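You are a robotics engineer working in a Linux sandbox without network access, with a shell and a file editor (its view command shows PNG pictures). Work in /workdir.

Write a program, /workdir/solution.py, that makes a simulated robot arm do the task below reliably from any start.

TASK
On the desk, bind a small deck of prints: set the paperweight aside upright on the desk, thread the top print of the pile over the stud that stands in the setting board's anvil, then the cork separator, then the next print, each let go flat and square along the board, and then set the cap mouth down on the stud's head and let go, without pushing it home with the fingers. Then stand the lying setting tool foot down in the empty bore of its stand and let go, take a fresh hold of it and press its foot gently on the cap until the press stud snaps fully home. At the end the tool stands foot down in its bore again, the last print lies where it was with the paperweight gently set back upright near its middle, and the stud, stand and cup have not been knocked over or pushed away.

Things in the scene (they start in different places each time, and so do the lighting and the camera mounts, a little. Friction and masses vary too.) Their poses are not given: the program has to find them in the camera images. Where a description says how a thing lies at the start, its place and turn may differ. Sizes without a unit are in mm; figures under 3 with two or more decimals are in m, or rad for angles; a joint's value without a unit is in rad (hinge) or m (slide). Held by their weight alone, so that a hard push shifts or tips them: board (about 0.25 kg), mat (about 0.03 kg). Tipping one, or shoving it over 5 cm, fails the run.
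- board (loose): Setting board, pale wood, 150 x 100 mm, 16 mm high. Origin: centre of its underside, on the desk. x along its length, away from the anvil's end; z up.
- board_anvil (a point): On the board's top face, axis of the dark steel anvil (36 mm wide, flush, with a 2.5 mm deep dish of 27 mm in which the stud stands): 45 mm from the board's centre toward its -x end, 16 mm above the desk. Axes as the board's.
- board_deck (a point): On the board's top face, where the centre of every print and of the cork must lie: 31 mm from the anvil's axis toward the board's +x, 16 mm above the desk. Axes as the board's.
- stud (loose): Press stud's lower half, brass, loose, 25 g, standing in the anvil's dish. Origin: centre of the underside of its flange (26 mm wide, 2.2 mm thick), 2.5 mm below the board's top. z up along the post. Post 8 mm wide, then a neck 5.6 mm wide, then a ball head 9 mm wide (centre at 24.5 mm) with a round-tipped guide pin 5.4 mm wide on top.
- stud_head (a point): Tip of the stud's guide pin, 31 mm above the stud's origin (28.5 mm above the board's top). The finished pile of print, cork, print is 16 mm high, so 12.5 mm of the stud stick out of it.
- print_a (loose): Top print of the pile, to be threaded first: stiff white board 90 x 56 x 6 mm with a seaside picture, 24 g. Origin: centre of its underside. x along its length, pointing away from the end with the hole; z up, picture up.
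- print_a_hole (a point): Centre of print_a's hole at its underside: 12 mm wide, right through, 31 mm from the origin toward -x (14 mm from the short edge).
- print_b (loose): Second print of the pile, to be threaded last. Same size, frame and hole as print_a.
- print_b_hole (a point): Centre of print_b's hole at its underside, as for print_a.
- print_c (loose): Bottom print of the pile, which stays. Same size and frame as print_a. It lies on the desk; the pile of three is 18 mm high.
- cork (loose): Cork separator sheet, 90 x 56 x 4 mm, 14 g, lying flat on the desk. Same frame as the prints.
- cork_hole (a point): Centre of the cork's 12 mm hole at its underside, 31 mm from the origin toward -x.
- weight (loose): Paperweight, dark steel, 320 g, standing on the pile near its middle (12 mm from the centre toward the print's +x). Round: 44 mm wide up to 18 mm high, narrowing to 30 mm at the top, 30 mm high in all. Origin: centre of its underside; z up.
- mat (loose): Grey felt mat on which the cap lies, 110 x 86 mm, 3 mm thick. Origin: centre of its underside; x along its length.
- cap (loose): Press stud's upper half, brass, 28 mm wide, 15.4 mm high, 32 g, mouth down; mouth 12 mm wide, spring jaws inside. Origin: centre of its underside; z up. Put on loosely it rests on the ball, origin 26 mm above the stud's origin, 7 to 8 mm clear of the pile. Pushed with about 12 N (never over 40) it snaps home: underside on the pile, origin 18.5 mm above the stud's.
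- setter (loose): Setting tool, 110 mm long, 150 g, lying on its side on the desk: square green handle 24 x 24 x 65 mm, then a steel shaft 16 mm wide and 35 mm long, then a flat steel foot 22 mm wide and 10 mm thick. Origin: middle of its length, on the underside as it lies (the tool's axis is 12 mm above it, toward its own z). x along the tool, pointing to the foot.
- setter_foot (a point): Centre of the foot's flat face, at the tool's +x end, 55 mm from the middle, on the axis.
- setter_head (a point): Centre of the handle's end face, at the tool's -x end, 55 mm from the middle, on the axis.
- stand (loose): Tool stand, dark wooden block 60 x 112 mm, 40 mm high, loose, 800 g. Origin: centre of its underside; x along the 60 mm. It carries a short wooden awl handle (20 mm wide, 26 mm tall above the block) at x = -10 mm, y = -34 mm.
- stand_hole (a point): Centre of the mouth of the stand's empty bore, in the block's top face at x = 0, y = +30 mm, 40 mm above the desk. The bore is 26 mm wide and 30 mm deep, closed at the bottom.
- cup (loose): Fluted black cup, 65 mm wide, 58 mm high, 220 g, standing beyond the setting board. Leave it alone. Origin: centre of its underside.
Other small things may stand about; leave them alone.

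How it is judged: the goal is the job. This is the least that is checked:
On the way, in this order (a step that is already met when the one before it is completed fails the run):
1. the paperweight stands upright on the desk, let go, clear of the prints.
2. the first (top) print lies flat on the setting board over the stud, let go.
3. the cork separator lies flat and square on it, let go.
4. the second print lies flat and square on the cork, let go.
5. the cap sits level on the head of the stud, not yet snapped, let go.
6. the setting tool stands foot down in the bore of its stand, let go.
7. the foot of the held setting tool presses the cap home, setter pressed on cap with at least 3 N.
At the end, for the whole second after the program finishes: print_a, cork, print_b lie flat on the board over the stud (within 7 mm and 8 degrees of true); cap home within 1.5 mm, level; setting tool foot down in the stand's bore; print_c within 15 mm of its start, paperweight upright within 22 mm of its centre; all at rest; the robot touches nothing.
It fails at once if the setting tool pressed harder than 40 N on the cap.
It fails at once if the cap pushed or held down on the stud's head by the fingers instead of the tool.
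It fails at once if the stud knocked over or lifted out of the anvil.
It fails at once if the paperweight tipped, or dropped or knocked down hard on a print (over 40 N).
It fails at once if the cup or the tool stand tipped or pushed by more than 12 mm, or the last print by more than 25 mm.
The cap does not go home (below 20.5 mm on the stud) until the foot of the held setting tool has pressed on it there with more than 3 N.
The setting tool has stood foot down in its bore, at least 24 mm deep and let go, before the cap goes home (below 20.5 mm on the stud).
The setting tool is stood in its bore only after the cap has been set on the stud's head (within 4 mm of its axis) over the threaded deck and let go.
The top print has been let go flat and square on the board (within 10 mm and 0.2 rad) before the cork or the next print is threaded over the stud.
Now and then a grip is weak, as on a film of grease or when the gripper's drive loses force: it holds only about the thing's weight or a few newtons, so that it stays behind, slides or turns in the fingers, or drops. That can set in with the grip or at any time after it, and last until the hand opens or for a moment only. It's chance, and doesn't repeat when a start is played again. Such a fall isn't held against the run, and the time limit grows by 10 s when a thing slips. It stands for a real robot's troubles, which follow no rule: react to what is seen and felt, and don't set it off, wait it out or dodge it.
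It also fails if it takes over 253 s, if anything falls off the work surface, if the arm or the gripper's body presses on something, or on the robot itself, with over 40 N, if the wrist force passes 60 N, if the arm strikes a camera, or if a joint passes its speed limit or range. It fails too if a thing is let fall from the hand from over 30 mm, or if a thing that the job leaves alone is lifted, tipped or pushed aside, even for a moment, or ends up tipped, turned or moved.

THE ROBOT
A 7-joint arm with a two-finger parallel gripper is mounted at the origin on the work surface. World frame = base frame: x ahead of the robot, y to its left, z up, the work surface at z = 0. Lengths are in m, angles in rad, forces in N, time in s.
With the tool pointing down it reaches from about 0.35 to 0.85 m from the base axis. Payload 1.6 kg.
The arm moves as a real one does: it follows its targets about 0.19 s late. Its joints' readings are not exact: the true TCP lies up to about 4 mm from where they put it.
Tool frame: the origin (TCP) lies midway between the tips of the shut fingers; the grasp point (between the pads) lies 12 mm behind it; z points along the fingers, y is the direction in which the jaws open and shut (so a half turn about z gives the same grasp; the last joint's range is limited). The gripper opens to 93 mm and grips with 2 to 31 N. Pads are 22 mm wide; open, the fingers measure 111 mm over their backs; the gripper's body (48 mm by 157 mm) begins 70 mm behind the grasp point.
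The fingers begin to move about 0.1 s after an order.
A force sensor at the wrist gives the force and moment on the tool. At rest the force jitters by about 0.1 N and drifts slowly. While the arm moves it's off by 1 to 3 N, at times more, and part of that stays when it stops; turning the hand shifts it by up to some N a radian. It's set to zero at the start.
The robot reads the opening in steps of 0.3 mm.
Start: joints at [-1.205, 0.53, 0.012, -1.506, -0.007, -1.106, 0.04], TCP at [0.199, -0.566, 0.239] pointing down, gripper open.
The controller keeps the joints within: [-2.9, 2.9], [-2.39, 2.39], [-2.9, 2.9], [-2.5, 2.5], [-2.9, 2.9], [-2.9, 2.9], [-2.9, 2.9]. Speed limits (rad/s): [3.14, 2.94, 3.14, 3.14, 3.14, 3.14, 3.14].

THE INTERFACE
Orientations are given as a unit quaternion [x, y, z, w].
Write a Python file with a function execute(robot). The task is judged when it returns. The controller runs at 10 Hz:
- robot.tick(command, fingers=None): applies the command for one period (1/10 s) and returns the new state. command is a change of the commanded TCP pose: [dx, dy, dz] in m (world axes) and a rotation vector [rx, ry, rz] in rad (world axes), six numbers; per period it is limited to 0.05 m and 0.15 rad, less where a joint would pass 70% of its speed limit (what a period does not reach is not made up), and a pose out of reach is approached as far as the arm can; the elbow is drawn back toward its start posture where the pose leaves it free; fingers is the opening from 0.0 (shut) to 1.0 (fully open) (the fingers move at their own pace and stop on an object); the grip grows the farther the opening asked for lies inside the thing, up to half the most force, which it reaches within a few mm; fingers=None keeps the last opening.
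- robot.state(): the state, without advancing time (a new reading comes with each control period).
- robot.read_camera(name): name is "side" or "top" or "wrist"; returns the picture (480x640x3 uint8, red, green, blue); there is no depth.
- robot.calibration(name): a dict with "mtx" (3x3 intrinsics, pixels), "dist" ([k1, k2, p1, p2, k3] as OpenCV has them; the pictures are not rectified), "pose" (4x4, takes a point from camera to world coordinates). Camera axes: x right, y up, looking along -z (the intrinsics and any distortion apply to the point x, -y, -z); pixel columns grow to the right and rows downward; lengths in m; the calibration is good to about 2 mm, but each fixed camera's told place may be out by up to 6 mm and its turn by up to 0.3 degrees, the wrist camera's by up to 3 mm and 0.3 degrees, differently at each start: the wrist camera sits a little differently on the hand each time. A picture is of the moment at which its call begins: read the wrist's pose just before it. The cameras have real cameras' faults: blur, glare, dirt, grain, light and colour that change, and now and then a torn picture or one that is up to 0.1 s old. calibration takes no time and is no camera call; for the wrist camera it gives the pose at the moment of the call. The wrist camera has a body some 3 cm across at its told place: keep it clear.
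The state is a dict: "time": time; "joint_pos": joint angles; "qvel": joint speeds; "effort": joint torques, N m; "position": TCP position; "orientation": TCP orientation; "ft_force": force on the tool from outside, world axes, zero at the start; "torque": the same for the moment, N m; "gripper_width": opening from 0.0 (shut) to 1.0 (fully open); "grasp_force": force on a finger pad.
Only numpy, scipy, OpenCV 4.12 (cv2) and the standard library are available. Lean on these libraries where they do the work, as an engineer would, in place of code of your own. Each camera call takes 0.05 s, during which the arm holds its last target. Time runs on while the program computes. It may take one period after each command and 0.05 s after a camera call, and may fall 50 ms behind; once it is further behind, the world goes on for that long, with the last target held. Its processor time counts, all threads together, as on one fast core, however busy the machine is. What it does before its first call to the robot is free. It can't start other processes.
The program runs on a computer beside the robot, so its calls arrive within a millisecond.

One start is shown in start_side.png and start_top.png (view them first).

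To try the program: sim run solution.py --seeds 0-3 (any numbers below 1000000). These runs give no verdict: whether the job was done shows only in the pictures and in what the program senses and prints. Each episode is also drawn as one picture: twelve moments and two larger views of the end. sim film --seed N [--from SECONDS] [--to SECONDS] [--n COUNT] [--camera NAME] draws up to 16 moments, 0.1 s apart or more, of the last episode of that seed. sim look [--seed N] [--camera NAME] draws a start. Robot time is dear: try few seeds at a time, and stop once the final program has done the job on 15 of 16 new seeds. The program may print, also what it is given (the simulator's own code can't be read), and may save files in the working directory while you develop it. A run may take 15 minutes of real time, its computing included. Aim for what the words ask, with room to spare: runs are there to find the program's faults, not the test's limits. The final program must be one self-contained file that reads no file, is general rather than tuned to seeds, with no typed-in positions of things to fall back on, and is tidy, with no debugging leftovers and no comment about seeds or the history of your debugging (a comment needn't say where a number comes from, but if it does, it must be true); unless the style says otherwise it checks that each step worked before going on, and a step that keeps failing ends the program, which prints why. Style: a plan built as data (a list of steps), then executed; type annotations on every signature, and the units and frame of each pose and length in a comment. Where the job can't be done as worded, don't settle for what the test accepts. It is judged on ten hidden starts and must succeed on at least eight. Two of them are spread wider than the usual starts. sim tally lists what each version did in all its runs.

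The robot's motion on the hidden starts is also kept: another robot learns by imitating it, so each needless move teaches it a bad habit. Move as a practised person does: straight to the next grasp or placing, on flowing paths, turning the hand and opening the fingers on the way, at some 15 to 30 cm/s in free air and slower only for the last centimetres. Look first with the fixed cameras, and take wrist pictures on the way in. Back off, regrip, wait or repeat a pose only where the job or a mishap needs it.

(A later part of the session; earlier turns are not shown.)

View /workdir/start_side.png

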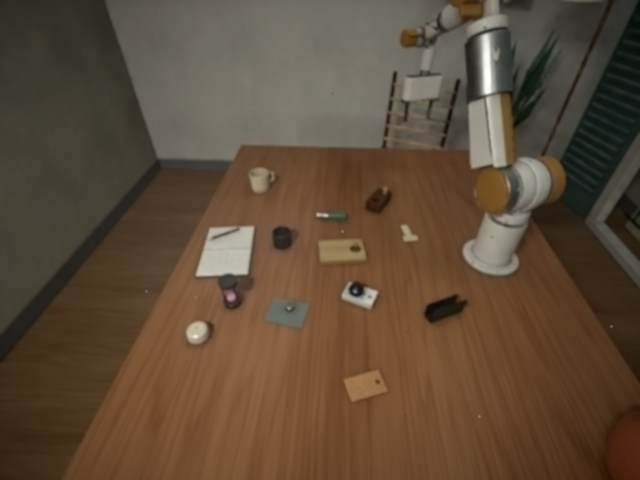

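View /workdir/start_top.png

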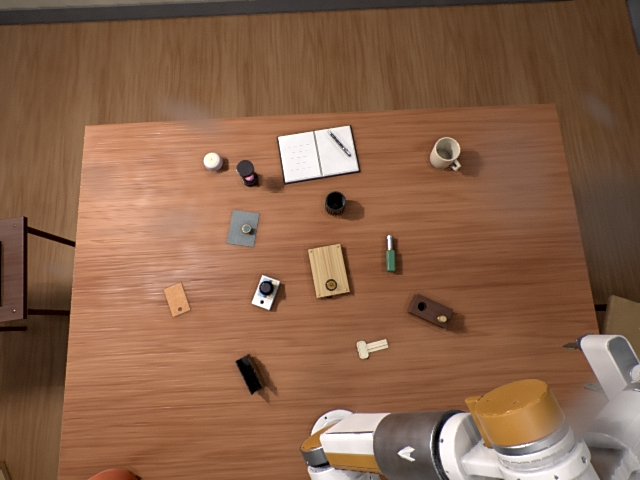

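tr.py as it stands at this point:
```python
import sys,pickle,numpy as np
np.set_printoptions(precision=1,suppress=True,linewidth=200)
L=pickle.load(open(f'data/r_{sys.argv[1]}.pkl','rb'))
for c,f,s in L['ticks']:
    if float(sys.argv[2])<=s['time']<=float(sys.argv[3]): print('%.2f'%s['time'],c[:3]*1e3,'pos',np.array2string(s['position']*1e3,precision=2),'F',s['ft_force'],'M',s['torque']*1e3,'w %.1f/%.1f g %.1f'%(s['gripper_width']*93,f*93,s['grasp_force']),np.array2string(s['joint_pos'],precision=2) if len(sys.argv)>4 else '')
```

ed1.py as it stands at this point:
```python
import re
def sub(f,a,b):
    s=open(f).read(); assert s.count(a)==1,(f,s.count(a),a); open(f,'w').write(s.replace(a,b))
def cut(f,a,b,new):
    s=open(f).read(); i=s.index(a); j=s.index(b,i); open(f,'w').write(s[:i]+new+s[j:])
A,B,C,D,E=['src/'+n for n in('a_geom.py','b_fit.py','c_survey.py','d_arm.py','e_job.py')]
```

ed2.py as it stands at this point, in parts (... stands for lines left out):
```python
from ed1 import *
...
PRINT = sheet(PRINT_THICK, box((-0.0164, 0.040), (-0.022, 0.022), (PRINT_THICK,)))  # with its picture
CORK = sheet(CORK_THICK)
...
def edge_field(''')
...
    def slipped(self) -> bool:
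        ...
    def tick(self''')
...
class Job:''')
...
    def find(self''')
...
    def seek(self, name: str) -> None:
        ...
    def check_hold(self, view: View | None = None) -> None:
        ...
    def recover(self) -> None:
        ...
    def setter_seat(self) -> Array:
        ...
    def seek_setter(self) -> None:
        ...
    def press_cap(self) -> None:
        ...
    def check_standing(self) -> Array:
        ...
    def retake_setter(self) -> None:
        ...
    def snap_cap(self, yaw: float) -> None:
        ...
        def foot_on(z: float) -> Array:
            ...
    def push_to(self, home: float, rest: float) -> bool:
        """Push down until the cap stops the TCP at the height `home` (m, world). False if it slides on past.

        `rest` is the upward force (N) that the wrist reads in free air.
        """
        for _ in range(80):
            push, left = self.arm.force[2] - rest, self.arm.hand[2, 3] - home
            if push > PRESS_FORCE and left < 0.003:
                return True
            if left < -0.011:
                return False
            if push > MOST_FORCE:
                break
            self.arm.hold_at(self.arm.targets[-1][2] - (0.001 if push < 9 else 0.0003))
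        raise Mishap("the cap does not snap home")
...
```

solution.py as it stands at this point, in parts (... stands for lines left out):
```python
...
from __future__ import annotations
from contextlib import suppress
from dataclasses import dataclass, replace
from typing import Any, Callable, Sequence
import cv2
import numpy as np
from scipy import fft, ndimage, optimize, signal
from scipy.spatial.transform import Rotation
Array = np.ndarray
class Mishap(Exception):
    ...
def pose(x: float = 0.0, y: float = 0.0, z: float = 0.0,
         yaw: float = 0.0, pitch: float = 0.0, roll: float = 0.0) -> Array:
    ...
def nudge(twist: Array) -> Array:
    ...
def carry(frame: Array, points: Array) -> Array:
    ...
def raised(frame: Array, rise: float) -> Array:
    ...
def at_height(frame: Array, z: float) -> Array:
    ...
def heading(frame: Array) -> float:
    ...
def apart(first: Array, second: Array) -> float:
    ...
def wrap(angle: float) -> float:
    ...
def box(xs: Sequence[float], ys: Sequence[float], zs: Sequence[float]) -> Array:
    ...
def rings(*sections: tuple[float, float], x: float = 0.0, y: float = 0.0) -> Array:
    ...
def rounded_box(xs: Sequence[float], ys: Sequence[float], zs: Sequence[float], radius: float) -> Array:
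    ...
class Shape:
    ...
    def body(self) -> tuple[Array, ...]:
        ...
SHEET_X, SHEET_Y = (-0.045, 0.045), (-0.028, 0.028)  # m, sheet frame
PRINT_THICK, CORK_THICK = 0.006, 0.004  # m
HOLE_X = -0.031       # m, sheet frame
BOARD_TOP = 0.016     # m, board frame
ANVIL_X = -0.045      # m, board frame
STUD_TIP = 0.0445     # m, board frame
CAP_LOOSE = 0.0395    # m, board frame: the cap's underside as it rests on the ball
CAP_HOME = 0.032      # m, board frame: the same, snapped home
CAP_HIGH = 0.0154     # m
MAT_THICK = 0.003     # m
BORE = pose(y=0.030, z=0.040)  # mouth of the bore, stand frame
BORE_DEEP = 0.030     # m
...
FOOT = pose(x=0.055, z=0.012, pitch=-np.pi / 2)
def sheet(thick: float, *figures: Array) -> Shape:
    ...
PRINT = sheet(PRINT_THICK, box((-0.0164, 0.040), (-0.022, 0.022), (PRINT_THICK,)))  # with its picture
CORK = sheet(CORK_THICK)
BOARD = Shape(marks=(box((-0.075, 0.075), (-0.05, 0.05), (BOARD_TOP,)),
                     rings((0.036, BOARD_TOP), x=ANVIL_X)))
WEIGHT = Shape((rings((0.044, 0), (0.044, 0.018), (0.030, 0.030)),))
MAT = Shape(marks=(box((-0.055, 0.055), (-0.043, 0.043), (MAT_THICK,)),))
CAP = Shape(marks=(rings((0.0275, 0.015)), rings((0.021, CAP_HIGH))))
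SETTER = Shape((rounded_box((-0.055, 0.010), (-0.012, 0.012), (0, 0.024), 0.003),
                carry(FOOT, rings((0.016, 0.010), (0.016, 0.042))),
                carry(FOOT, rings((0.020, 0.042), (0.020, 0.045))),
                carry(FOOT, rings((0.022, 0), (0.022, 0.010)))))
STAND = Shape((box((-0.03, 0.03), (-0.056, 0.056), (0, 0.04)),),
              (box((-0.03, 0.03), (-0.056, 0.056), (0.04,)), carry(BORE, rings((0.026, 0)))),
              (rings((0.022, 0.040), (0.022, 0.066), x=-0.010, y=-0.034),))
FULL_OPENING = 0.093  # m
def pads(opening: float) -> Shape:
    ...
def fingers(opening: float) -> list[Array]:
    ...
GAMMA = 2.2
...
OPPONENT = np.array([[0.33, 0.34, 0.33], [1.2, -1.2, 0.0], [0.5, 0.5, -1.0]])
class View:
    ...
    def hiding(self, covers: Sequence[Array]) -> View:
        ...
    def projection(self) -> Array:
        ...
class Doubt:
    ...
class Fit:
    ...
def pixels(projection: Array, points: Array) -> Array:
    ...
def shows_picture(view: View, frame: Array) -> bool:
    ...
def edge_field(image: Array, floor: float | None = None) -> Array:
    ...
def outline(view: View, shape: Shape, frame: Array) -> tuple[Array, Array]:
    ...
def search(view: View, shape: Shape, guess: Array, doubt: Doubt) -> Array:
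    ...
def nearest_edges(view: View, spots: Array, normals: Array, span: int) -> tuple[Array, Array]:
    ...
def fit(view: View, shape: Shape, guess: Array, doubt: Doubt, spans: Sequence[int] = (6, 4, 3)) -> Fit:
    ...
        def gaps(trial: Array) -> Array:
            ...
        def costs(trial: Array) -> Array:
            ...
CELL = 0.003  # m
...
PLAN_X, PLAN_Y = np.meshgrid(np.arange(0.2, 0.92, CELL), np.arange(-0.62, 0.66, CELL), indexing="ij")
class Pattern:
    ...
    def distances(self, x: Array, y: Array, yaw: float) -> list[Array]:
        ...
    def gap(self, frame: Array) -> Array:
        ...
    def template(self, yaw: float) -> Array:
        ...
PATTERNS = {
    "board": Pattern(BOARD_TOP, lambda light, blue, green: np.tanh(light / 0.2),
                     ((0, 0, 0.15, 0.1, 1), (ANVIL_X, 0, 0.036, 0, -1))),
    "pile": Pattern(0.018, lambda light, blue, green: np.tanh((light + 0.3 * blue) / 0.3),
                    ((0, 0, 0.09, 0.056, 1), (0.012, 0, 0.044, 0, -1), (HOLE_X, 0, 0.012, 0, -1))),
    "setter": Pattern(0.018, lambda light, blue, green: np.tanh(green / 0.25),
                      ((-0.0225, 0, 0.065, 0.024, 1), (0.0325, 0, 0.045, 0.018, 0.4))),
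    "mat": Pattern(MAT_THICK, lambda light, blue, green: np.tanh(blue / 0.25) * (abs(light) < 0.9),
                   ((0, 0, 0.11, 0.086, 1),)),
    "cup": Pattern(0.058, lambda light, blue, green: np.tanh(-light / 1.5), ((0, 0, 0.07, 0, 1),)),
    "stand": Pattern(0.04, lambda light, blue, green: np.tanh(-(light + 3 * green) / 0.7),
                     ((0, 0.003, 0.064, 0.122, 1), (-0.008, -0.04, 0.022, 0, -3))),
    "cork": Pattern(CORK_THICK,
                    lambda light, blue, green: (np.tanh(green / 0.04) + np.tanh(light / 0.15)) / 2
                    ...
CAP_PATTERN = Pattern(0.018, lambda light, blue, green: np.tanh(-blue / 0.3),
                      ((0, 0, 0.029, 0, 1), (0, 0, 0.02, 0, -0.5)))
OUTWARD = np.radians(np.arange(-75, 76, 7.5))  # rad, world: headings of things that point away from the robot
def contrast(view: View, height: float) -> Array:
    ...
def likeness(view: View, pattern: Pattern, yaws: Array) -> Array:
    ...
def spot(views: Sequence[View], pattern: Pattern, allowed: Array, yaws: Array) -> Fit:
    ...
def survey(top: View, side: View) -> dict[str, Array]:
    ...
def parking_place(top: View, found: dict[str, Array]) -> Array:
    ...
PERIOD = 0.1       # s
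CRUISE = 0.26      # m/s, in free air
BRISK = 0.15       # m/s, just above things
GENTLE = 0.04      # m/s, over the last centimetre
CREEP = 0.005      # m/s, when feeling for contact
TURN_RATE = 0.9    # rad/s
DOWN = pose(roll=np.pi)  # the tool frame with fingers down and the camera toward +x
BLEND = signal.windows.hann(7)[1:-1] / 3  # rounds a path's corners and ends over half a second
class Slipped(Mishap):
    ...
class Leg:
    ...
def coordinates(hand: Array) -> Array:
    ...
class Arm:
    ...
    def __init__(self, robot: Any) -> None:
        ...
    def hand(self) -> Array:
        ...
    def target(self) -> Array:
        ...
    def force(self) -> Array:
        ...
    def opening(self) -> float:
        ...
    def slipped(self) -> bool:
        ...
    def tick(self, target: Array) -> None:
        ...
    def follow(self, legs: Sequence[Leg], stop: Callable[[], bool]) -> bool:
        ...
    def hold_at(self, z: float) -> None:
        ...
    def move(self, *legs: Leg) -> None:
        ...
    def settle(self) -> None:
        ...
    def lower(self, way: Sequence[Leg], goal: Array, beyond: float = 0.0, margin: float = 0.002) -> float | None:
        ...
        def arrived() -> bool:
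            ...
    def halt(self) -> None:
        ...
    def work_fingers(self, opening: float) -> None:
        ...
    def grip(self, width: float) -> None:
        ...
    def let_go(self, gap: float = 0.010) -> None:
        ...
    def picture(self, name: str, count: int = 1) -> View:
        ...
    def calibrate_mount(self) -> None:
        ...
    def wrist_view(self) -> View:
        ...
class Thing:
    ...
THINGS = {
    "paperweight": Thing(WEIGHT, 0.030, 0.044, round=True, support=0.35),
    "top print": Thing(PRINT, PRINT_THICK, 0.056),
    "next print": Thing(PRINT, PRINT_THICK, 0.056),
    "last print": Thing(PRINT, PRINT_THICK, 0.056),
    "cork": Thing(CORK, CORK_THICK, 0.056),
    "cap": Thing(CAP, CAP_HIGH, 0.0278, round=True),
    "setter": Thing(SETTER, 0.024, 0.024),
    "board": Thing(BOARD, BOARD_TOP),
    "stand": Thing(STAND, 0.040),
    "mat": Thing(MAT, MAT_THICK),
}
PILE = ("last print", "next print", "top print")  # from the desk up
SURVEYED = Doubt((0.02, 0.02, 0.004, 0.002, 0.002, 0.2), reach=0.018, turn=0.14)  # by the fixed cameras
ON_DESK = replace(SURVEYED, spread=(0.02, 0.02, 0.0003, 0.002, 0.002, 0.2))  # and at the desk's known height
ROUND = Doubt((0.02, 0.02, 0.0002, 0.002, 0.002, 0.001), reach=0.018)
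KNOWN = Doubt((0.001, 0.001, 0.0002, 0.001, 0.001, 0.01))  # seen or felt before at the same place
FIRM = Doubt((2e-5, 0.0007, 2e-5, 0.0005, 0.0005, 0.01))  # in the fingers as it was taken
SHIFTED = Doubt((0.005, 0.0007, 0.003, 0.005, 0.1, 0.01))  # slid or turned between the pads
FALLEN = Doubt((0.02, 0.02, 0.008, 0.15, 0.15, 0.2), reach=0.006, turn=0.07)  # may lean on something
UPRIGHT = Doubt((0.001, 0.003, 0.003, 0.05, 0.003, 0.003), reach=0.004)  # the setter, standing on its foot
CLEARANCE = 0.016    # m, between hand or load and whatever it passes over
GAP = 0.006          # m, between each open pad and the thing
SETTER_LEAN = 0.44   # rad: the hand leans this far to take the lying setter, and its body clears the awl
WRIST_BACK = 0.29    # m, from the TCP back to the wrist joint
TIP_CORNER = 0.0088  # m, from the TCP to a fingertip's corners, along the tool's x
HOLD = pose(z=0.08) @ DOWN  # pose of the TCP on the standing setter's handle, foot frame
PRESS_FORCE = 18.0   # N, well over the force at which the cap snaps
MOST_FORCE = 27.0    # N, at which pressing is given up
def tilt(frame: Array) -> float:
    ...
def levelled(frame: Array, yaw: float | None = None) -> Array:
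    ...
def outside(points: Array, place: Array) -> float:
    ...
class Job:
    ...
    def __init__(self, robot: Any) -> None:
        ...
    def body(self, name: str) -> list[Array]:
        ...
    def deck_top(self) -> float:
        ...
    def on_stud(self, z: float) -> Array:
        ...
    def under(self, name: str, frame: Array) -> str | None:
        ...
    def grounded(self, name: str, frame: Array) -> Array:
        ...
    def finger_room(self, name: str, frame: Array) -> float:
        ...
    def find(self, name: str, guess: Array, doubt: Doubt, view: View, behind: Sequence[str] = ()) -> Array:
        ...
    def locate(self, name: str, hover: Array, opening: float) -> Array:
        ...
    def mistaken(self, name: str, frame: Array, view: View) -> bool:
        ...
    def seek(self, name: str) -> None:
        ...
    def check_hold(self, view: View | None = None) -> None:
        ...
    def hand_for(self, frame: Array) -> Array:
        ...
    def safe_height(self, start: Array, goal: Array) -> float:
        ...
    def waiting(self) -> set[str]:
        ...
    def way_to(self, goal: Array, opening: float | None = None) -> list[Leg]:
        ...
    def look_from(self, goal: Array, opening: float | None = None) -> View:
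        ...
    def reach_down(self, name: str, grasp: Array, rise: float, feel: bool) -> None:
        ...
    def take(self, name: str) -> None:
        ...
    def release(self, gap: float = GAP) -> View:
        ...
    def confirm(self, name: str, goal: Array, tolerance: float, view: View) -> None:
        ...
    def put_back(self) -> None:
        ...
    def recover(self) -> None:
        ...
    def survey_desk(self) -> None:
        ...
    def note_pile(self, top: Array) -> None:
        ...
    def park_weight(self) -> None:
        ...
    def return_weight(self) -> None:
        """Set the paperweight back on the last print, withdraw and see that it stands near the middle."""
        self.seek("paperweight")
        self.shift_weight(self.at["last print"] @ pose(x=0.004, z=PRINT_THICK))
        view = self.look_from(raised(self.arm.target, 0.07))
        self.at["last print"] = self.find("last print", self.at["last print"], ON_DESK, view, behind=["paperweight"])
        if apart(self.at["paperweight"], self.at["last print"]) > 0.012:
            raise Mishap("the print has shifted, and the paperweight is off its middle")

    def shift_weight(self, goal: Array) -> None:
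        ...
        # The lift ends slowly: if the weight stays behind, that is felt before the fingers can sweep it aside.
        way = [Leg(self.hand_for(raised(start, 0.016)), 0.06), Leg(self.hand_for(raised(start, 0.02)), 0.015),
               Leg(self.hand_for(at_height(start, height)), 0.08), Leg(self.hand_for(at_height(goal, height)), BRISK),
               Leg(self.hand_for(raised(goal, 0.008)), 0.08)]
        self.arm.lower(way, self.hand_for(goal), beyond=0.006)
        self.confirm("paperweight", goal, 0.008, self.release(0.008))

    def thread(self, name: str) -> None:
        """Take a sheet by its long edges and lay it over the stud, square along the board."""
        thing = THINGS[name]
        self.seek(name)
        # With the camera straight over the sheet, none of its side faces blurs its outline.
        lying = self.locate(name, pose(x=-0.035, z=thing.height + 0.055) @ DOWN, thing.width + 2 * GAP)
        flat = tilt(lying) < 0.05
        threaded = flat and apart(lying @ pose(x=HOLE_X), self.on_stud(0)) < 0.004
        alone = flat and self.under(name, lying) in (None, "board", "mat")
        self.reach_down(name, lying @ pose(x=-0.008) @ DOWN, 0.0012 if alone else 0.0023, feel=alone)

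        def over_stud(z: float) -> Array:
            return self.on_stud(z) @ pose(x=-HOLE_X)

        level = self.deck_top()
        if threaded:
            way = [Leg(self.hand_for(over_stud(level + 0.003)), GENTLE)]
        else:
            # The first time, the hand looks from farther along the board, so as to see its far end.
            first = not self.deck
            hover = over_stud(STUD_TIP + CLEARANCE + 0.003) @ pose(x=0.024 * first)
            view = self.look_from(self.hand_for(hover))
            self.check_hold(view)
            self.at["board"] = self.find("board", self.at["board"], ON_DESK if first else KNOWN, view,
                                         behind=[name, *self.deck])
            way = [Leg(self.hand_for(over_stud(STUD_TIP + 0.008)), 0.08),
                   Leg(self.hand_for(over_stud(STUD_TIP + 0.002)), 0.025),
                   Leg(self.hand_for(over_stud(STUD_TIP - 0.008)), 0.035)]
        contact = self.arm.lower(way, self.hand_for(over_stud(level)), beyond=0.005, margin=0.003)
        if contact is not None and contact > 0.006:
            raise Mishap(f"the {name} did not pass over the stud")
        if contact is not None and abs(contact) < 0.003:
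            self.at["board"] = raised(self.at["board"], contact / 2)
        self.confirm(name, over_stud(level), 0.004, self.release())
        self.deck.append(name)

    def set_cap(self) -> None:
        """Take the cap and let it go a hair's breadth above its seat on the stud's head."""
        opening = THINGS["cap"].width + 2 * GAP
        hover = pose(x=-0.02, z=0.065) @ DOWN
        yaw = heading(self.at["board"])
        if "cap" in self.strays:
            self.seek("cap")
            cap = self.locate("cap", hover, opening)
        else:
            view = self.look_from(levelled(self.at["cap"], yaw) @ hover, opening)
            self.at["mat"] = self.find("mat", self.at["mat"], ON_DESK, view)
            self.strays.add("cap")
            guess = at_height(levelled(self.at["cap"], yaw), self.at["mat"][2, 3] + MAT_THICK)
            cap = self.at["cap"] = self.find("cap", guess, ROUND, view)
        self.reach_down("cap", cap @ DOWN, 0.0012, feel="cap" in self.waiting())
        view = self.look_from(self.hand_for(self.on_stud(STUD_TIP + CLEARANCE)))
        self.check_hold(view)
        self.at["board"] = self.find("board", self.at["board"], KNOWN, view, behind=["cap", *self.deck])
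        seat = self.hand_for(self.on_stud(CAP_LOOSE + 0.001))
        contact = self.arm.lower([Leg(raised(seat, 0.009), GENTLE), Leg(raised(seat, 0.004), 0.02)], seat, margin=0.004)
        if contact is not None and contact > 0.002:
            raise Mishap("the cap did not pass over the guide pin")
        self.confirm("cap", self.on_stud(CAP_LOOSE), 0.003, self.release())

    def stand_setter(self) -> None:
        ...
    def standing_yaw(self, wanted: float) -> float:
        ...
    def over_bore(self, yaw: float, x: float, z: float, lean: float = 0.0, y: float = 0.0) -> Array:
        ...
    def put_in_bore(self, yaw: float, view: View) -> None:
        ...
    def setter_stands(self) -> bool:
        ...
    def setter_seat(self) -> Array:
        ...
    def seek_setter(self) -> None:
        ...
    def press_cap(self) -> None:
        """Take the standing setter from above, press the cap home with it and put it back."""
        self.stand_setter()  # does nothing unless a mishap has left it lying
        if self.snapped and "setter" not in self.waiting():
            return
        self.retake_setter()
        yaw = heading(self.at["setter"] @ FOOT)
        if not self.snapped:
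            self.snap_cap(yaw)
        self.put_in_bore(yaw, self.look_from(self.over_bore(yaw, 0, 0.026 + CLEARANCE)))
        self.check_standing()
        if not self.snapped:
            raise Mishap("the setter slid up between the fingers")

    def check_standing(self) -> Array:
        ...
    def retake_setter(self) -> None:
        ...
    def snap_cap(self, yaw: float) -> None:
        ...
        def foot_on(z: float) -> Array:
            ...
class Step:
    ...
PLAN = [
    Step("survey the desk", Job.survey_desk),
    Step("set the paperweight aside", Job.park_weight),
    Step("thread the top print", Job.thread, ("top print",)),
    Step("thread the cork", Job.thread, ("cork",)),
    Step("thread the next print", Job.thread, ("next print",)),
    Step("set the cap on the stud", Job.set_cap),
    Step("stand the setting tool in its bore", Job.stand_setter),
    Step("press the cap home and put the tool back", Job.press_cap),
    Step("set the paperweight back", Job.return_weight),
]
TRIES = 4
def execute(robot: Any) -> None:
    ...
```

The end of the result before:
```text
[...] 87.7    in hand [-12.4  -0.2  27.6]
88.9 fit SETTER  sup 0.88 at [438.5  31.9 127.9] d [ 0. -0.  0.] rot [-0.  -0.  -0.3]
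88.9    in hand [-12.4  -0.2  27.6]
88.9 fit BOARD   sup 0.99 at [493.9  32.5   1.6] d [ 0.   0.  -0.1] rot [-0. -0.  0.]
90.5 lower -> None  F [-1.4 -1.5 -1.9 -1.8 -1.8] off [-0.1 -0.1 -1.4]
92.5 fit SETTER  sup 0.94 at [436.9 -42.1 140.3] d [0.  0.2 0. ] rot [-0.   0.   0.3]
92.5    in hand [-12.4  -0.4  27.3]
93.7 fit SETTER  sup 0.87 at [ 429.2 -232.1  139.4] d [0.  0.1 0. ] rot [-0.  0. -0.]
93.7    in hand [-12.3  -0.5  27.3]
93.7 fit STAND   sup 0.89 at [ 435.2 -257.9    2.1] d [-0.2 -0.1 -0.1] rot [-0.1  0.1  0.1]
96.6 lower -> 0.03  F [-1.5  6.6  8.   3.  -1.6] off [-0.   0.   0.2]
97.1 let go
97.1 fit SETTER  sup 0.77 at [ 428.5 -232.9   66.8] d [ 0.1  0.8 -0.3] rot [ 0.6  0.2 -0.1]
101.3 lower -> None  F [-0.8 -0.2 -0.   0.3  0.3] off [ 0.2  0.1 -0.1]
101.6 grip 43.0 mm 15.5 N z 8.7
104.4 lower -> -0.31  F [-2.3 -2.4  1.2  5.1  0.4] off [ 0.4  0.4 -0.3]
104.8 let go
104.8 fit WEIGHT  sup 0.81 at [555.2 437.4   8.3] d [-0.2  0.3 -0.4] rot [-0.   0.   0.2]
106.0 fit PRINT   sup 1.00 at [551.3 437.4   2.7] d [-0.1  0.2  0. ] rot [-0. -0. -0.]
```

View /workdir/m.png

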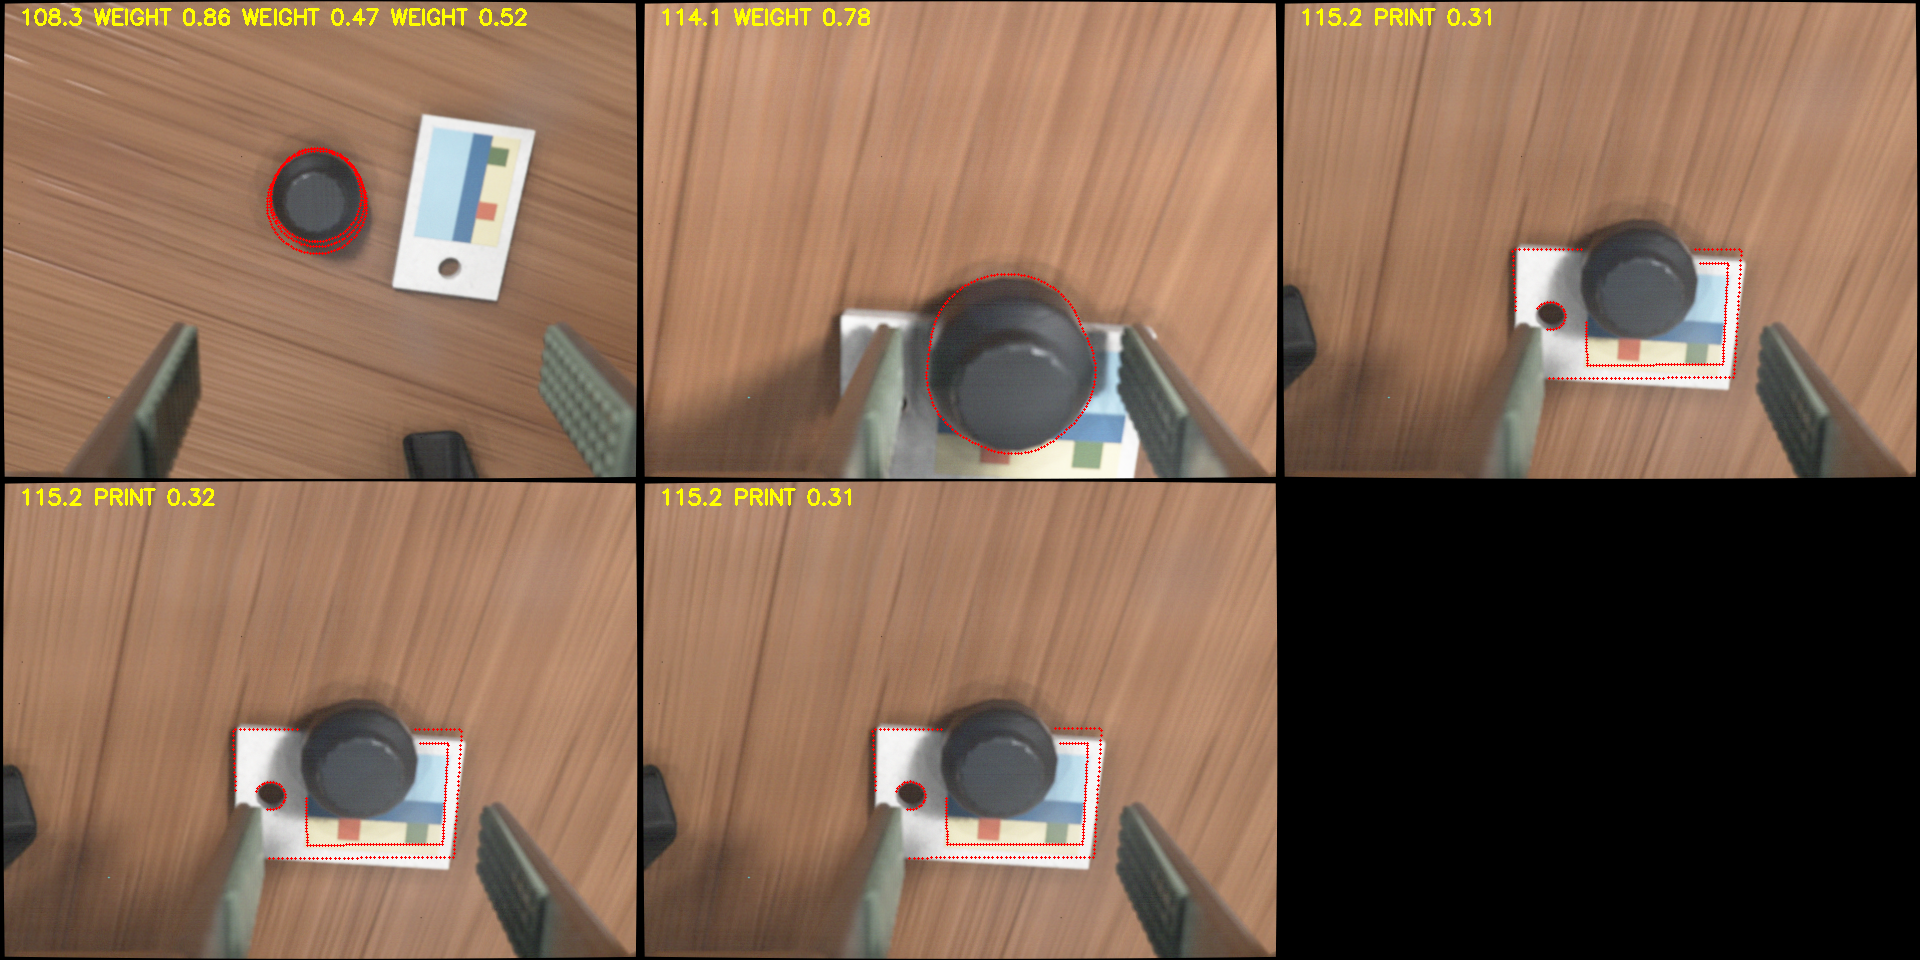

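```bash
cd /workdir; python3 tr.py 16 77.3 79.6 | cut -c1-130; echo; python3 tr.py 16 90.3 92 | cut -c1-130
```

```text
77.38 [0.  0.  0.3] pos [448.93  37.34 136.7 ] F [0.2 0.5 1.5] M [ -17.9 -120.3   -5.5] w 23.8/12.0 g 15.5 
77.48 [0.  0.  0.3] pos [448.55  37.39 136.94] F [ 0.4  0.4 -0.1] M [ -0.  -72.7  -5.2] w 23.8/12.0 g 15.5 
77.58 [ 0.  0. -1.] pos [448.21  37.47 137.22] F [ 0.   0.5 -1.4] M [7.  7.3 0.8] w 23.8/12.0 g 15.5 
77.68 [ 0.  0. -1.] pos [448.32  37.49 137.37] F [ 0.2  0.4 -1.6] M [  4.8 -16.4  -4. ] w 23.8/12.0 g 15.5 
77.78 [ 0.  0. -1.] pos [448.65  37.5  137.24] F [ 0.4  0.2 -1.3] M [  5.1 -25.4   5.3] w 23.8/12.0 g 15.5 
77.88 [ 0.  0. -1.] pos [448.99  37.48 136.59] F [-0.2  0.7  4.4] M [ 68.3 114.   -1.2] w 23.8/12.0 g 15.5 
77.98 [ 0.  0. -1.] pos [449.68  37.64 135.89] F [-0.3  1.4  5.5] M [254.  120.5  -5.9] w 23.8/12.0 g 15.5 
78.08 [ 0.  0. -1.] pos [450.02  37.8  134.99] F [-0.3  1.3  5.1] M [278.8 118.    1. ] w 23.8/12.0 g 15.5 
78.18 [ 0.  0. -1.] pos [450.37  37.9  134.11] F [-0.7  1.4  5.3] M [309.9 141.3  -4.3] w 23.8/12.0 g 15.5 
78.28 [ 0.  0. -1.] pos [450.7   38.02 133.25] F [-0.3  1.5  5.7] M [351.2 157.8  -7.1] w 23.8/12.0 g 15.5 
78.38 [ 0.  0. -1.] pos [450.77  38.07 132.27] F [-0.6  1.6  5.4] M [357.9 157.   -9.9] w 23.8/12.0 g 15.5 
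78.48 [ 0.  0. -1.] pos [450.74  38.06 131.26] F [-0.6  1.4  5.7] M [355.1 171.1  -7.2] w 23.8/12.0 g 15.5 
78.58 [ 0.  0. -1.] pos [450.73  38.07 130.25] F [-0.5  1.3  5.5] M [356.2 160.6   7.2] w 23.8/12.0 g 15.5 
78.68 [ 0.  0. -1.] pos [450.73  38.07 129.24] F [-0.3  1.2  5.2] M [367.1 158.3 -11.6] w 23.8/12.0 g 15.5 
78.78 [ 0.  0. -1.] pos [450.82  38.04 128.31] F [-0.3  1.3  6.2] M [345.1 192.   -8.8] w 23.8/12.0 g 15.5 
78.88 [ 0.  0. -1.] pos [450.86  38.03 127.43] F [-1.4  0.9  7.8] M [347.1 303.  -11.2] w 23.8/12.0 g 15.5 
78.98 [ 0.   0.  -0.3] pos [450.72  37.91 126.22] F [-0.2  0.4  1.6] M [ 97.6 -11.2   8.2] w 23.8/12.0 g 15.5 
79.08 [ 0.  0. -1.] pos [449.5   37.59 124.66] F [-0.6 -0.1 -1.8] M [-12.4  26.8  -5. ] w 23.8/12.0 g 15.5 
79.18 [0.  0.  2.1] pos [448.82  37.42 123.6 ] F [-0.  -0.6 -2.1] M [-14.5  -7.5  -4.2] w 23.8/12.0 g 15.5 
79.28 [0.  0.  1.2] pos [448.65  37.38 123.65] F [ 0.3 -0.2 -2.3] M [ -8.1 -24.6   4.3] w 23.8/12.0 g 15.5 
79.38 [-0.  -0.3  4.8] pos [447.88  37.29 124.62] F [-0.3  0.4 -1.6] M [ -3.7  11.1 -12.8] w 23.8/12.0 g 15.5 
79.48 [-0.1 -3.2  8.2] pos [448.    37.14 127.82] F [-0.1  0.1 -1.9] M [-10.8  -8.1   3.5] w 23.8/12.0 g 15.5 
79.58 [ -0.3 -10.    8. ] pos [448.34  36.09 133.8 ] F [-0.6  0.4 -1.3] M [ 43.1  12.5 -12.6] w 23.8/12.0 g 15.5 

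90.33 [ 0.   0.  -0.5] pos [449.64  37.76 138.77] F [-0.   0.  -1.9] M [ -0.4   3.7 -12.3] w 23.8/12.0 g 15.5 
90.43 [ 0.   0.  -0.5] pos [449.63  37.87 138.26] F [-0.2  0.2 -1.8] M [ 4.5  4.5 -0.6] w 23.8/12.0 g 15.5 
90.53 [0.  0.  0.9] pos [449.58  37.9  137.81] F [-0.2  0.1 -1.8] M [-16.5   5.2 -10.2] w 23.8/12.0 g 15.5 
90.63 [ 0.  0. -1.] pos [449.48  37.91 137.74] F [-0.1  0.1 -1.7] M [ 1.7  3.8 -8.1] w 23.8/12.0 g 15.5 
90.73 [ 0.  0. -1.] pos [449.57  37.92 137.64] F [-0.2  0.1 -1.6] M [-1.9  0.2 -5.2] w 23.8/12.0 g 15.5 
90.83 [ 0.  0. -1.] pos [449.78  37.96 137.03] F [-0.2  0.1 -1.5] M [-11.1   6.7 -13.7] w 23.8/12.0 g 15.5 
90.93 [ 0.  0. -1.] pos [449.67  37.95 136.  ] F [-0.1  0.3 -1.6] M [ 4.1 -5.4 -6.6] w 23.8/12.0 g 15.5 
91.03 [ 0.  0. -1.] pos [449.58  37.93 134.94] F [-0.   0.4 -1.8] M [ 1.5  1.9 -0.9] w 23.8/12.0 g 15.5 
91.13 [ 0.  0. -1.] pos [449.59  37.92 133.95] F [ 0.   0.3 -1.7] M [12.7 -2.7 -3.1] w 23.8/12.0 g 15.5 
91.23 [ 0.  0. -1.] pos [449.6   37.92 132.99] F [-0.3  0.1 -1.9] M [ 5.8 -0.4 -7.9] w 23.8/12.0 g 15.5 
91.33 [ 0.  0. -1.] pos [449.6   37.93 132.  ] F [-0.  -0.3 -1.6] M [-27.9 -13.9   7.7] w 23.8/12.0 g 15.5 
91.43 [ 0.  0. -1.] pos [449.75  37.85 131.37] F [-1.5  1.1 13.7] M [235.3 327.7  -9.9] w 23.8/12.0 g 15.5 
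91.53 [ 0.   0.  -0.3] pos [449.99  37.82 131.31] F [-2.6  1.  16.8] M [209.8 631.9   8.4] w 23.8/12.0 g 15.5 
91.63 [0.  0.  2.9] pos [450.25  37.82 131.26] F [-2.4  1.  18.9] M [265.7 688.   25.7] w 23.8/12.0 g 15.5 
91.73 [0.  0.  1.2] pos [450.11  37.82 131.37] F [-1.2  0.3  9.5] M [132.8 324.2  11. ] w 23.8/12.0 g 15.5 
91.83 [0. 0. 5.] pos [449.43  37.85 131.69] F [ 0.2  0.1 -1.9] M [ -0.  -23.2  -2.3] w 23.8/12.0 g 15.5 
91.93 [-0.  -1.4  9.2] pos [447.95  37.81 133.91] F [ 0.4  0.3 -2.4] M [8.6 2.2 3.6] w 23.8/12.0 g 15.5
```

```bash
cd /workdir; cat > ed5.py <<'EOF'
from ed1 import *
cut(E,'    def thread(self','    def set_cap','''    def thread(self, name: str) -> None:
        """Take a sheet by its long edges and lay it over the stud, square along the board."""
        def over_stud(z: float) -> Array:
            """Pose of a sheet at the height `z` (m, board frame) with its hole on the stud's axis."""
            return self.on_stud(z) @ pose(x=-HOLE_X)

        thing, level = THINGS[name], self.deck_top()
        self.seek(name)
        # With the camera straight over the sheet, none of its side faces blurs its outline.
        lying = self.locate(name, pose(x=-0.035, z=thing.height + 0.055) @ DOWN, thing.width + 2 * GAP)
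        flat = tilt(lying) < 0.05
        threaded = flat and apart(lying @ pose(x=HOLE_X), self.on_stud(0)) < 0.004
        if threaded and abs(wrap(heading(lying) - heading(self.at["board"]))) < 0.045:
            self.deck.append(name)  # it slipped from the fingers into its place
            return
        alone = flat and self.under(name, lying) in (None, "board", "mat")
        self.reach_down(name, lying @ pose(x=-0.008) @ DOWN, 0.0012 if alone else 0.38 * thing.height, feel=alone)
        if threaded:
            way = [Leg(self.hand_for(over_stud(level + 0.003)), GENTLE)]
        else:
            # The first time, the hand looks from farther along the board, so as to see its far end.
            first = not self.deck
            hover = over_stud(STUD_TIP + CLEARANCE + 0.003) @ pose(x=0.024 * first)
            view = self.look_from(self.hand_for(hover))
            self.check_hold(view)
            self.at["board"] = self.find("board", self.at["board"], ON_DESK if first else KNOWN, view,
                                         behind=[name, *self.deck])
            way = [Leg(self.hand_for(over_stud(STUD_TIP + 0.008)), 0.08),
                   Leg(self.hand_for(over_stud(STUD_TIP + 0.002)), 0.025),
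                   Leg(self.hand_for(over_stud(STUD_TIP - 0.008)), 0.035)]
        contact = self.arm.lower(way, self.hand_for(over_stud(level)), beyond=0.005, margin=0.003)
        if contact is not None and contact > 0.006:
            raise Mishap(f"the {name} did not pass over the stud")
        if contact is not None and abs(contact) < 0.003:
            self.at["board"] = raised(self.at["board"], contact / 2)
        self.confirm(name, over_stud(level), 0.004, self.release())
        self.deck.append(name)

''')
sub(E,'''self.find("last print", self.at["last print"], ON_DESK, view, behind=["paperweight"])''','''self.find("last print", self.at["last print"], replace(ON_DESK, reach=0.03, turn=0.25),
                                          view, behind=["paperweight"])''')
sub(E,'"""Push down' if False else 'Mishap("the setter slid up between the fingers")','Mishap("the setter slid up between the fingers")')
EOF
python3 ed5.py; cat src/*.py > solution.py; awk 'length>120{print FILENAME":"FNR": "length}' solution.py; python3 -m pyflakes solution.py; python3 - <<'EOF'
import ast,re
s=open('/workdir/solution.py').read();t=ast.parse(s)
for n in ast.walk(t):
    if isinstance(n,ast.FunctionDef):
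        if n.returns is None or any(a.annotation is None and a.arg!='self' for a in n.args.args): print('ann',n.name)
        if len(re.findall(r'\b'+n.name+r'\b',s))<2: print('unused',n.name)
for w in set(re.findall(r'\b[A-Z_]{3,}\b',s)):
    if len(re.findall(r'\b'+w+r'\b',s))<2: print(w,end=' ')
EOF
wc -l solution.py; sed -n '/^class Job/,$p' solution.py | sed -n '1,330p'
```

```text
unused execute
WARP_INVERSE_MAP INTER_AREA 1282 solution.py
class Job:
    """The skills that the plan calls on, and what is known of the desk."""

    def __init__(self, robot: Any) -> None:
        self.arm = Arm(robot)
        self.start = self.arm.hand
        self.at: dict[str, Array] = {}  # latest pose of each thing that is not in the hand
        self.desk = 0.0                 # m, the desk's height by the arm's readings
        self.deck: list[str] = []       # the sheets threaded so far
        self.snapped = False            # whether the cap is home
        self.strays: set[str] = set()   # things that a mishap has left at an unknown place
        self.held: str | None = None
        self.in_hand = np.eye(4)        # pose of the held thing, tool frame
        self.taken_at = np.eye(4)       # pose of the TCP when it was taken

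    # ---- knowing where things are

    def body(self, name: str) -> list[Array]:
        """The convex parts of a thing (m, world)."""
        frame = self.arm.hand @ self.in_hand if name == self.held else self.at[name]
        return [carry(frame, part) for part in THINGS[name].shape.body]

    def deck_top(self) -> float:
        """Height of what has been threaded so far (m, board frame)."""
        return BOARD_TOP + sum(THINGS[name].height for name in self.deck)

    def on_stud(self, z: float) -> Array:
        """Pose on the stud's axis at the height `z` (m, board frame), with the board's axes."""
        return self.at["board"] @ pose(x=ANVIL_X, z=z)

    def under(self, name: str, frame: Array) -> str | None:
        """The highest thing on which `name` would lie at the pose `frame`, or None for the bare desk."""
        bases = [other for other in (*PILE, "cork", "board", "stand", "mat")
                 if other != name and outside(np.vstack(self.body(other)), frame[:3, 3]) < 0]
        return max(bases, key=lambda other: self.at[other][2, 3] + THINGS[other].height, default=None)

    def grounded(self, name: str, frame: Array) -> Array:
        """The pose `frame`, at the height of whatever is under it."""
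        base = self.under(name, frame)
        return at_height(frame, self.at[base][2, 3] + THINGS[base].height if base else self.desk)

    def finger_room(self, name: str, frame: Array) -> float:
        """Level gap (m) between other things and the open fingers round `name` at the pose `frame`."""
        half = THINGS[name].width / 2 + GAP
        tips = carry(frame, box((-0.011, 0, 0.011), (-half - 0.005, -half, half, half + 0.005), (0,)))
        others = [np.vstack(self.body(other)) for other in THINGS if other != name]
        others.append(carry(self.on_stud(STUD_TIP), rings((0.009, 0))))
        return min((outside(other, tip) for other in others if other[:, 2].max() > frame[2, 3] + 0.003
                    for tip in tips), default=1.0)

    def find(self, name: str, guess: Array, doubt: Doubt, view: View, behind: Sequence[str] = ()) -> Array:
        """Fit a thing's pose in a wrist view, partly `behind` others; a bad picture is taken again."""
        covers = [part for other in behind for part in self.body(other)]
        for _ in range(3):
            seen = fit(view.hiding(covers), THINGS[name].shape, guess, doubt)
            if seen.support > THINGS[name].support:
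                return seen.pose
            view = self.arm.wrist_view()
        raise Mishap(f"the {name} is not where it should be")

    def locate(self, name: str, hover: Array, opening: float) -> Array:
        """Go to look at a thing from the TCP pose `hover` (its own frame), opening to `opening` (m)."""
        thing = THINGS[name]
        view = self.look_from(levelled(self.at[name]) @ hover, opening)
        if thing.round or tilt(self.at[name]) > 0.05:
            doubt = ROUND if thing.round else FALLEN
        else:
            doubt = SURVEYED if name in PILE and self.under(name, self.at[name]) in PILE else ON_DESK
        try:
            self.at[name] = self.find(name, self.at[name], doubt, view)
        except Mishap:
            self.strays.add(name)
            raise
        return self.at[name]

    def mistaken(self, name: str, frame: Array, view: View) -> bool:
        """Whether what `view` shows at the pose `frame` is another sheet than `name`."""
        if THINGS[name].round:
            return False
        return shows_picture(view, frame) != (name in PILE) or any(
            apart(self.at[other], frame) < 0.005 and frame[2, 3] < self.at[other][2, 3] + PRINT_THICK / 2
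            for other in PILE if other != name and name in PILE)

    def seek(self, name: str) -> None:
        """If a mishap has moved the thing, search for it from high above the place where it was lost."""
        if name not in self.strays:
            return
        thing, lost = THINGS[name], levelled(self.at[name])
        view = self.look_from(at_height(lost, 0.16) @ pose(x=-0.015) @ DOWN, FULL_OPENING)
        wide = replace(ROUND if thing.round else FALLEN, reach=0.075, turn=0 if thing.round else 0.7)
        for _ in range(3):
            seen = max((fit(view, thing.shape, at_height(lost, self.desk + z), wide, (12, 8, 5, 3))
                        for z in (0.0, 0.014, 0.028)), key=lambda trial: trial.support)
            if seen.support > 0.5 and not self.mistaken(name, seen.pose, view):
                break
            view = view.hiding([carry(seen.pose, part) for part in thing.shape.body])
        else:
            raise Mishap(f"the {name} can't be found")
        found = seen.pose
        if name == "cap" and apart(found, self.on_stud(0)) < 0.008:
            found = self.find(name, self.on_stud(CAP_LOOSE), ROUND, view)
        elif thing.round:
            found = self.find(name, self.grounded(name, levelled(found)), ROUND, view)
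            found = min((found @ pose(yaw=turn) for turn in np.linspace(-1.5, 1.5, 21)),
                        key=lambda trial: 0.002 * abs(wrap(heading(trial) - heading(lost)))
                        - min(self.finger_room(name, trial), 0.01))
        elif tilt(found) < 0.08:
            found = self.grounded(name, levelled(found))
        self.at[name] = found
        self.strays.remove(name)

    def check_hold(self, view: View | None = None) -> None:
        """Check that the held thing sits in the fingers as it was taken; follow the setter if it has moved."""
        thing = THINGS[self.held]
        corners = np.vstack(thing.shape.body)
        # A round thing may roll a little between the pads.
        doubt = replace(FIRM, spread=(0.001, *FIRM.spread[1:])) if thing.round else FIRM
        for _ in range(2):
            view = view or self.arm.wrist_view()
            hand = view.camera @ np.linalg.inv(self.arm.mount)
            seen = fit(view, thing.shape, hand @ self.in_hand, doubt)
            support = seen.support
            if support <= 0.45:
                loose = fit(view, thing.shape, hand @ self.in_hand, SHIFTED, (12, 8, 5, 3))
                moved = np.abs(carry(loose.pose, corners) - carry(seen.pose, corners)).max()
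                # So close to the camera, shifts smaller than these (m) are errors of the fit.
                if moved < (0.007 if self.held == "setter" else 0.004):
                    support = loose.support - 0.1
                elif self.held == "setter":
                    seen, support = loose, loose.support - 0.15
            if support > 0.45:
                self.in_hand = np.linalg.inv(hand) @ seen.pose
                return
            view = None
        raise Mishap(f"the {self.held} has slid or turned in the fingers")

    # ---- moving

    def hand_for(self, frame: Array) -> Array:
        """The TCP pose that puts the held thing at the pose `frame`."""
        return frame @ np.linalg.inv(self.in_hand)

    def safe_height(self, start: Array, goal: Array) -> float:
        """Lowest z (m, world) at which hand and load pass over everything between two TCP poses."""
        tall = [(self.at["cup"], 0.035, 0.058), (self.at["stand"], 0.064, 0.066),  # place, radius, top (m)
                (self.on_stud(0), 0.015, STUD_TIP if "cap" in self.waiting() else CAP_LOOSE + CAP_HIGH),
                (self.at["paperweight"], 0.022, self.at["paperweight"][2, 3] - self.desk + 0.03)]
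        if self.held != "setter" and "setter" not in self.waiting():
            tall.append((self.at["stand"] @ BORE, 0.017, 0.12))
        line = np.linspace(start[:2, 3], goal[:2, 3], 50)
        tops = [top for place, radius, top in tall
                if np.linalg.norm(line - place[:2, 3], axis=1).min() < radius + 0.07]
        load = self.arm.hand[2, 3] - np.vstack(self.body(self.held))[:, 2].min() if self.held else 0.0
        return self.desk + max(tops + [0.034]) + CLEARANCE + max(load, 0.0)

    def waiting(self) -> set[str]:
        """Which of the cap and the setter have not been put in their places yet."""
        places = {"cap": self.on_stud(0), "setter": self.at["stand"] @ BORE}
        return {name for name, place in places.items() if apart(self.at[name], place) > 0.02}

    def way_to(self, goal: Array, opening: float | None = None) -> list[Leg]:
        """Legs up, across and down to the TCP pose `goal`, opening to `opening` (m) once clear."""
        start = self.arm.target
        height = self.safe_height(start, goal)
        above_start, above_goal = (at_height(end, max(height, end[2, 3])) for end in (start, goal))
        if not self.held:
            return [Leg(above_start, BRISK), Leg(above_goal, opening=opening), Leg(goal, BRISK)]
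        # Halfway, a load that has slipped can still be kept from striking what it is carried to.
        halfway = pose(*(coordinates(above_start) + coordinates(above_goal)) / 2) @ DOWN
        return [Leg(above_start, BRISK), Leg(halfway), Leg(above_goal, check=self.check_hold), Leg(goal, BRISK)]

    def look_from(self, goal: Array, opening: float | None = None) -> View:
        """Go to the TCP pose `goal`, opening to `opening` (m) on the way, and take a wrist picture."""
        self.arm.move(*self.way_to(goal, opening))
        self.arm.settle()
        return self.arm.wrist_view()

    def reach_down(self, name: str, grasp: Array, rise: float, feel: bool) -> None:
        """Come down round a thing until the TCP is `rise` (m) above `grasp`, and grip it.

        At the TCP pose `grasp` the fingertips are level with the thing's underside. With `feel` they
        touch what it lies on first, which tells its height better than the picture.
        """
        thing = THINGS[name]
        if self.finger_room(name, grasp) > 0.003:
            way = [Leg(raised(grasp, thing.height + 0.014), BRISK), Leg(raised(grasp, 0.009), 0.1)]
        else:
            way = [Leg(raised(grasp, 0.045), BRISK), Leg(raised(grasp, 0.003), 0.012)]
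        if feel:
            contact = self.arm.lower(way, grasp, beyond=0.005, margin=0.0025)
        else:
            contact = self.arm.lower(way, raised(grasp, rise), margin=0.001)
            contact = None if contact is None else contact + rise
        if contact is not None:
            if contact > min(0.006, thing.height - 0.0005):
                raise Mishap(f"the fingers came down on something before they were round the {name}")
            self.at[name] = raised(self.at[name], contact)
            self.arm.hold_at(grasp[2, 3] + contact + rise)
        self.take(name)

    def take(self, name: str) -> None:
        """Grip the thing between the fingers."""
        self.strays.add(name)
        self.arm.grip(THINGS[name].width)
        self.strays.remove(name)
        self.held, self.taken_at = name, self.arm.hand
        self.in_hand = np.linalg.inv(self.arm.hand) @ self.at[name]

    def release(self, gap: float = GAP) -> View:
        """Let go, each pad backing off by `gap` (m), and take a wrist picture of the result."""
        name, self.held = self.held, None
        self.at[name] = self.arm.hand @ self.in_hand
        self.arm.let_go(2 * gap)
        return self.arm.wrist_view()

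    def confirm(self, name: str, goal: Array, tolerance: float, view: View) -> None:
        """Check that a thing just let go lies within `tolerance` (m) of the pose `goal`, and square."""
        self.strays.add(name)
        self.at[name] = self.find(name, goal, replace(KNOWN, reach=0.005), view)
        miss = np.linalg.inv(goal) @ self.at[name]
        if np.linalg.norm(miss[:2, 3]) > tolerance or abs(heading(miss)) > 0.07:
            raise Mishap(f"the {name} does not lie true")
        self.strays.remove(name)

    def put_back(self) -> None:
        """Lower the held thing to where it was taken."""
        start = self.at[self.held]
        # Shifts (m) along and above the thing. A setter that has swung foot down lies over as the hand draws back.
        lying = self.held == "setter" and tilt(start) < 0.5
        shifts = ((0.07, 0.09), (0.035, 0.06), (0.002, 0.012)) if lying else ((0, 0.04), (0, 0.03))
        above, *rest = (pose(*x * start[:2, 0], z) @ self.taken_at for x, z in shifts)
        self.arm.halt()
        way = [replace(leg, check=None) for leg in self.way_to(above)] + [Leg(goal, GENTLE) for goal in rest]
        self.arm.lower([*way, Leg(raised(self.taken_at, 0.002), 0.018)], self.taken_at, beyond=0.004)

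    def recover(self) -> None:
        """After a mishap, get the hand empty and clear, and note what may have moved."""
        arm, name = self.arm, self.held
        if name:
            if not arm.slipped:
                with suppress(Slipped):
                    self.put_back()
            # A loss is felt late, so the oldest target tells best where it happened.
            self.at[name] = pose(*arm.targets[0]) @ DOWN @ self.in_hand
            self.strays.add(name)
        self.held = arm.gripped = None
        arm.halt()
        if name or arm.order < arm.opening - 0.002:
            arm.let_go(2 * GAP)
        if arm.hand[2, 3] < 0.15:
            arm.move(Leg(raised(arm.target, 0.05), BRISK))

    # ---- the plan's skills

    def survey_desk(self) -> None:
        """Calibrate the wrist camera and place everything roughly with the fixed cameras."""
        self.arm.calibrate_mount()
        top = self.arm.picture("top", 2)
        found = survey(top, self.arm.picture("side", 2))
        self.at = dict(found, parking=parking_place(top, found), cap=raised(found["cap"], MAT_THICK))
        self.note_pile(raised(found["pile"], 2 * PRINT_THICK))

    def note_pile(self, top: Array) -> None:
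        """Place the prints and the paperweight from the top print's pose."""
        for depth, name in enumerate(reversed(PILE)):
            self.at[name] = raised(top, -depth * PRINT_THICK)
        self.at["paperweight"] = top @ pose(x=0.012, z=PRINT_THICK)
        rise, self.desk = self.at["last print"][2, 3] - self.desk, self.at["last print"][2, 3]
        for name in ("board", "cork", "mat", "cap", "setter", "stand", "parking"):
            self.at[name] = raised(self.at[name], rise)

    def park_weight(self) -> None:
        """Take the paperweight off the pile and stand it on the desk."""
        if "paperweight" in self.strays:
            self.seek("paperweight")
        else:
            view = self.look_from(self.at["top print"] @ pose(x=-0.025, z=0.07) @ DOWN, 0.06)
            self.note_pile(self.find("top print", self.at["top print"], SURVEYED, view))
            self.at["paperweight"] = self.find("paperweight", self.at["paperweight"], ROUND, view)
        self.shift_weight(self.at["parking"])

    def return_weight(self) -> None:
        """Set the paperweight back on the last print, withdraw and see that it stands near the middle."""
        self.seek("paperweight")
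        self.shift_weight(self.at["last print"] @ pose(x=0.004, z=PRINT_THICK))
        view = self.look_from(raised(self.arm.target, 0.07))
        self.at["last print"] = self.find("last print", self.at["last print"], replace(ON_DESK, reach=0.03, turn=0.25),
                                          view, behind=["paperweight"])
        if apart(self.at["paperweight"], self.at["last print"]) > 0.012:
            raise Mishap("the print has shifted, and the paperweight is off its middle")

    def shift_weight(self, goal: Array) -> None:
        """Carry the paperweight, low over the pile, to the pose `goal` and set it down gently."""
        start = levelled(self.at["paperweight"])
        grasp = start @ pose(z=0.007) @ DOWN
        way = self.way_to(raised(grasp, 0.04), 0.06)
        speed = BRISK if self.finger_room("paperweight", start) > 0.003 else 0.012  # m/s
        if self.arm.lower([*way, Leg(raised(grasp, 0.008), speed)], grasp, margin=0.0) is not None:
            self.strays.add("paperweight")
            raise Mishap("the fingers came down on the paperweight")
        self.take("paperweight")
        goal = levelled(goal, heading(start))
        height = max(start[2, 3], goal[2, 3]) + 0.02
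        # The lift ends slowly: if the weight stays behind, that is felt before the fingers can sweep it aside.
        way = [Leg(self.hand_for(raised(start, 0.016)), 0.06), Leg(self.hand_for(raised(start, 0.02)), 0.015),
               Leg(self.hand_for(at_height(start, height)), 0.08), Leg(self.hand_for(at_height(goal, height)), BRISK),
               Leg(self.hand_for(raised(goal, 0.008)), 0.08)]
        self.arm.lower(way, self.hand_for(goal), beyond=0.006)
        self.confirm("paperweight", goal, 0.008, self.release(0.008))

    def thread(self, name: str) -> None:
        """Take a sheet by its long edges and lay it over the stud, square along the board."""
        def over_stud(z: float) -> Array:
            """Pose of a sheet at the height `z` (m, board frame) with its hole on the stud's axis."""
            return self.on_stud(z) @ pose(x=-HOLE_X)

        thing, level = THINGS[name], self.deck_top()
        self.seek(name)
        # With the camera straight over the sheet, none of its side faces blurs its outline.
        lying = self.locate(name, pose(x=-0.035, z=thing.height + 0.055) @ DOWN, thing.width + 2 * GAP)
        flat = tilt(lying) < 0.05
        threaded = flat and apart(lying @ pose(x=HOLE_X), self.on_stud(0)) < 0.004
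        if threaded and abs(wrap(heading(lying) - heading(self.at["board"]))) < 0.045:
            self.deck.append(name)  # it slipped from the fingers into its place
            return
        alone = flat and self.under(name, lying) in (None, "board", "mat")
        self.reach_down(name, lying @ pose(x=-0.008) @ DOWN, 0.0012 if alone else 0.38 * thing.height, feel=alone)
        if threaded:
            way = [Leg(self.hand_for(over_stud(level + 0.003)), GENTLE)]
        else:
```

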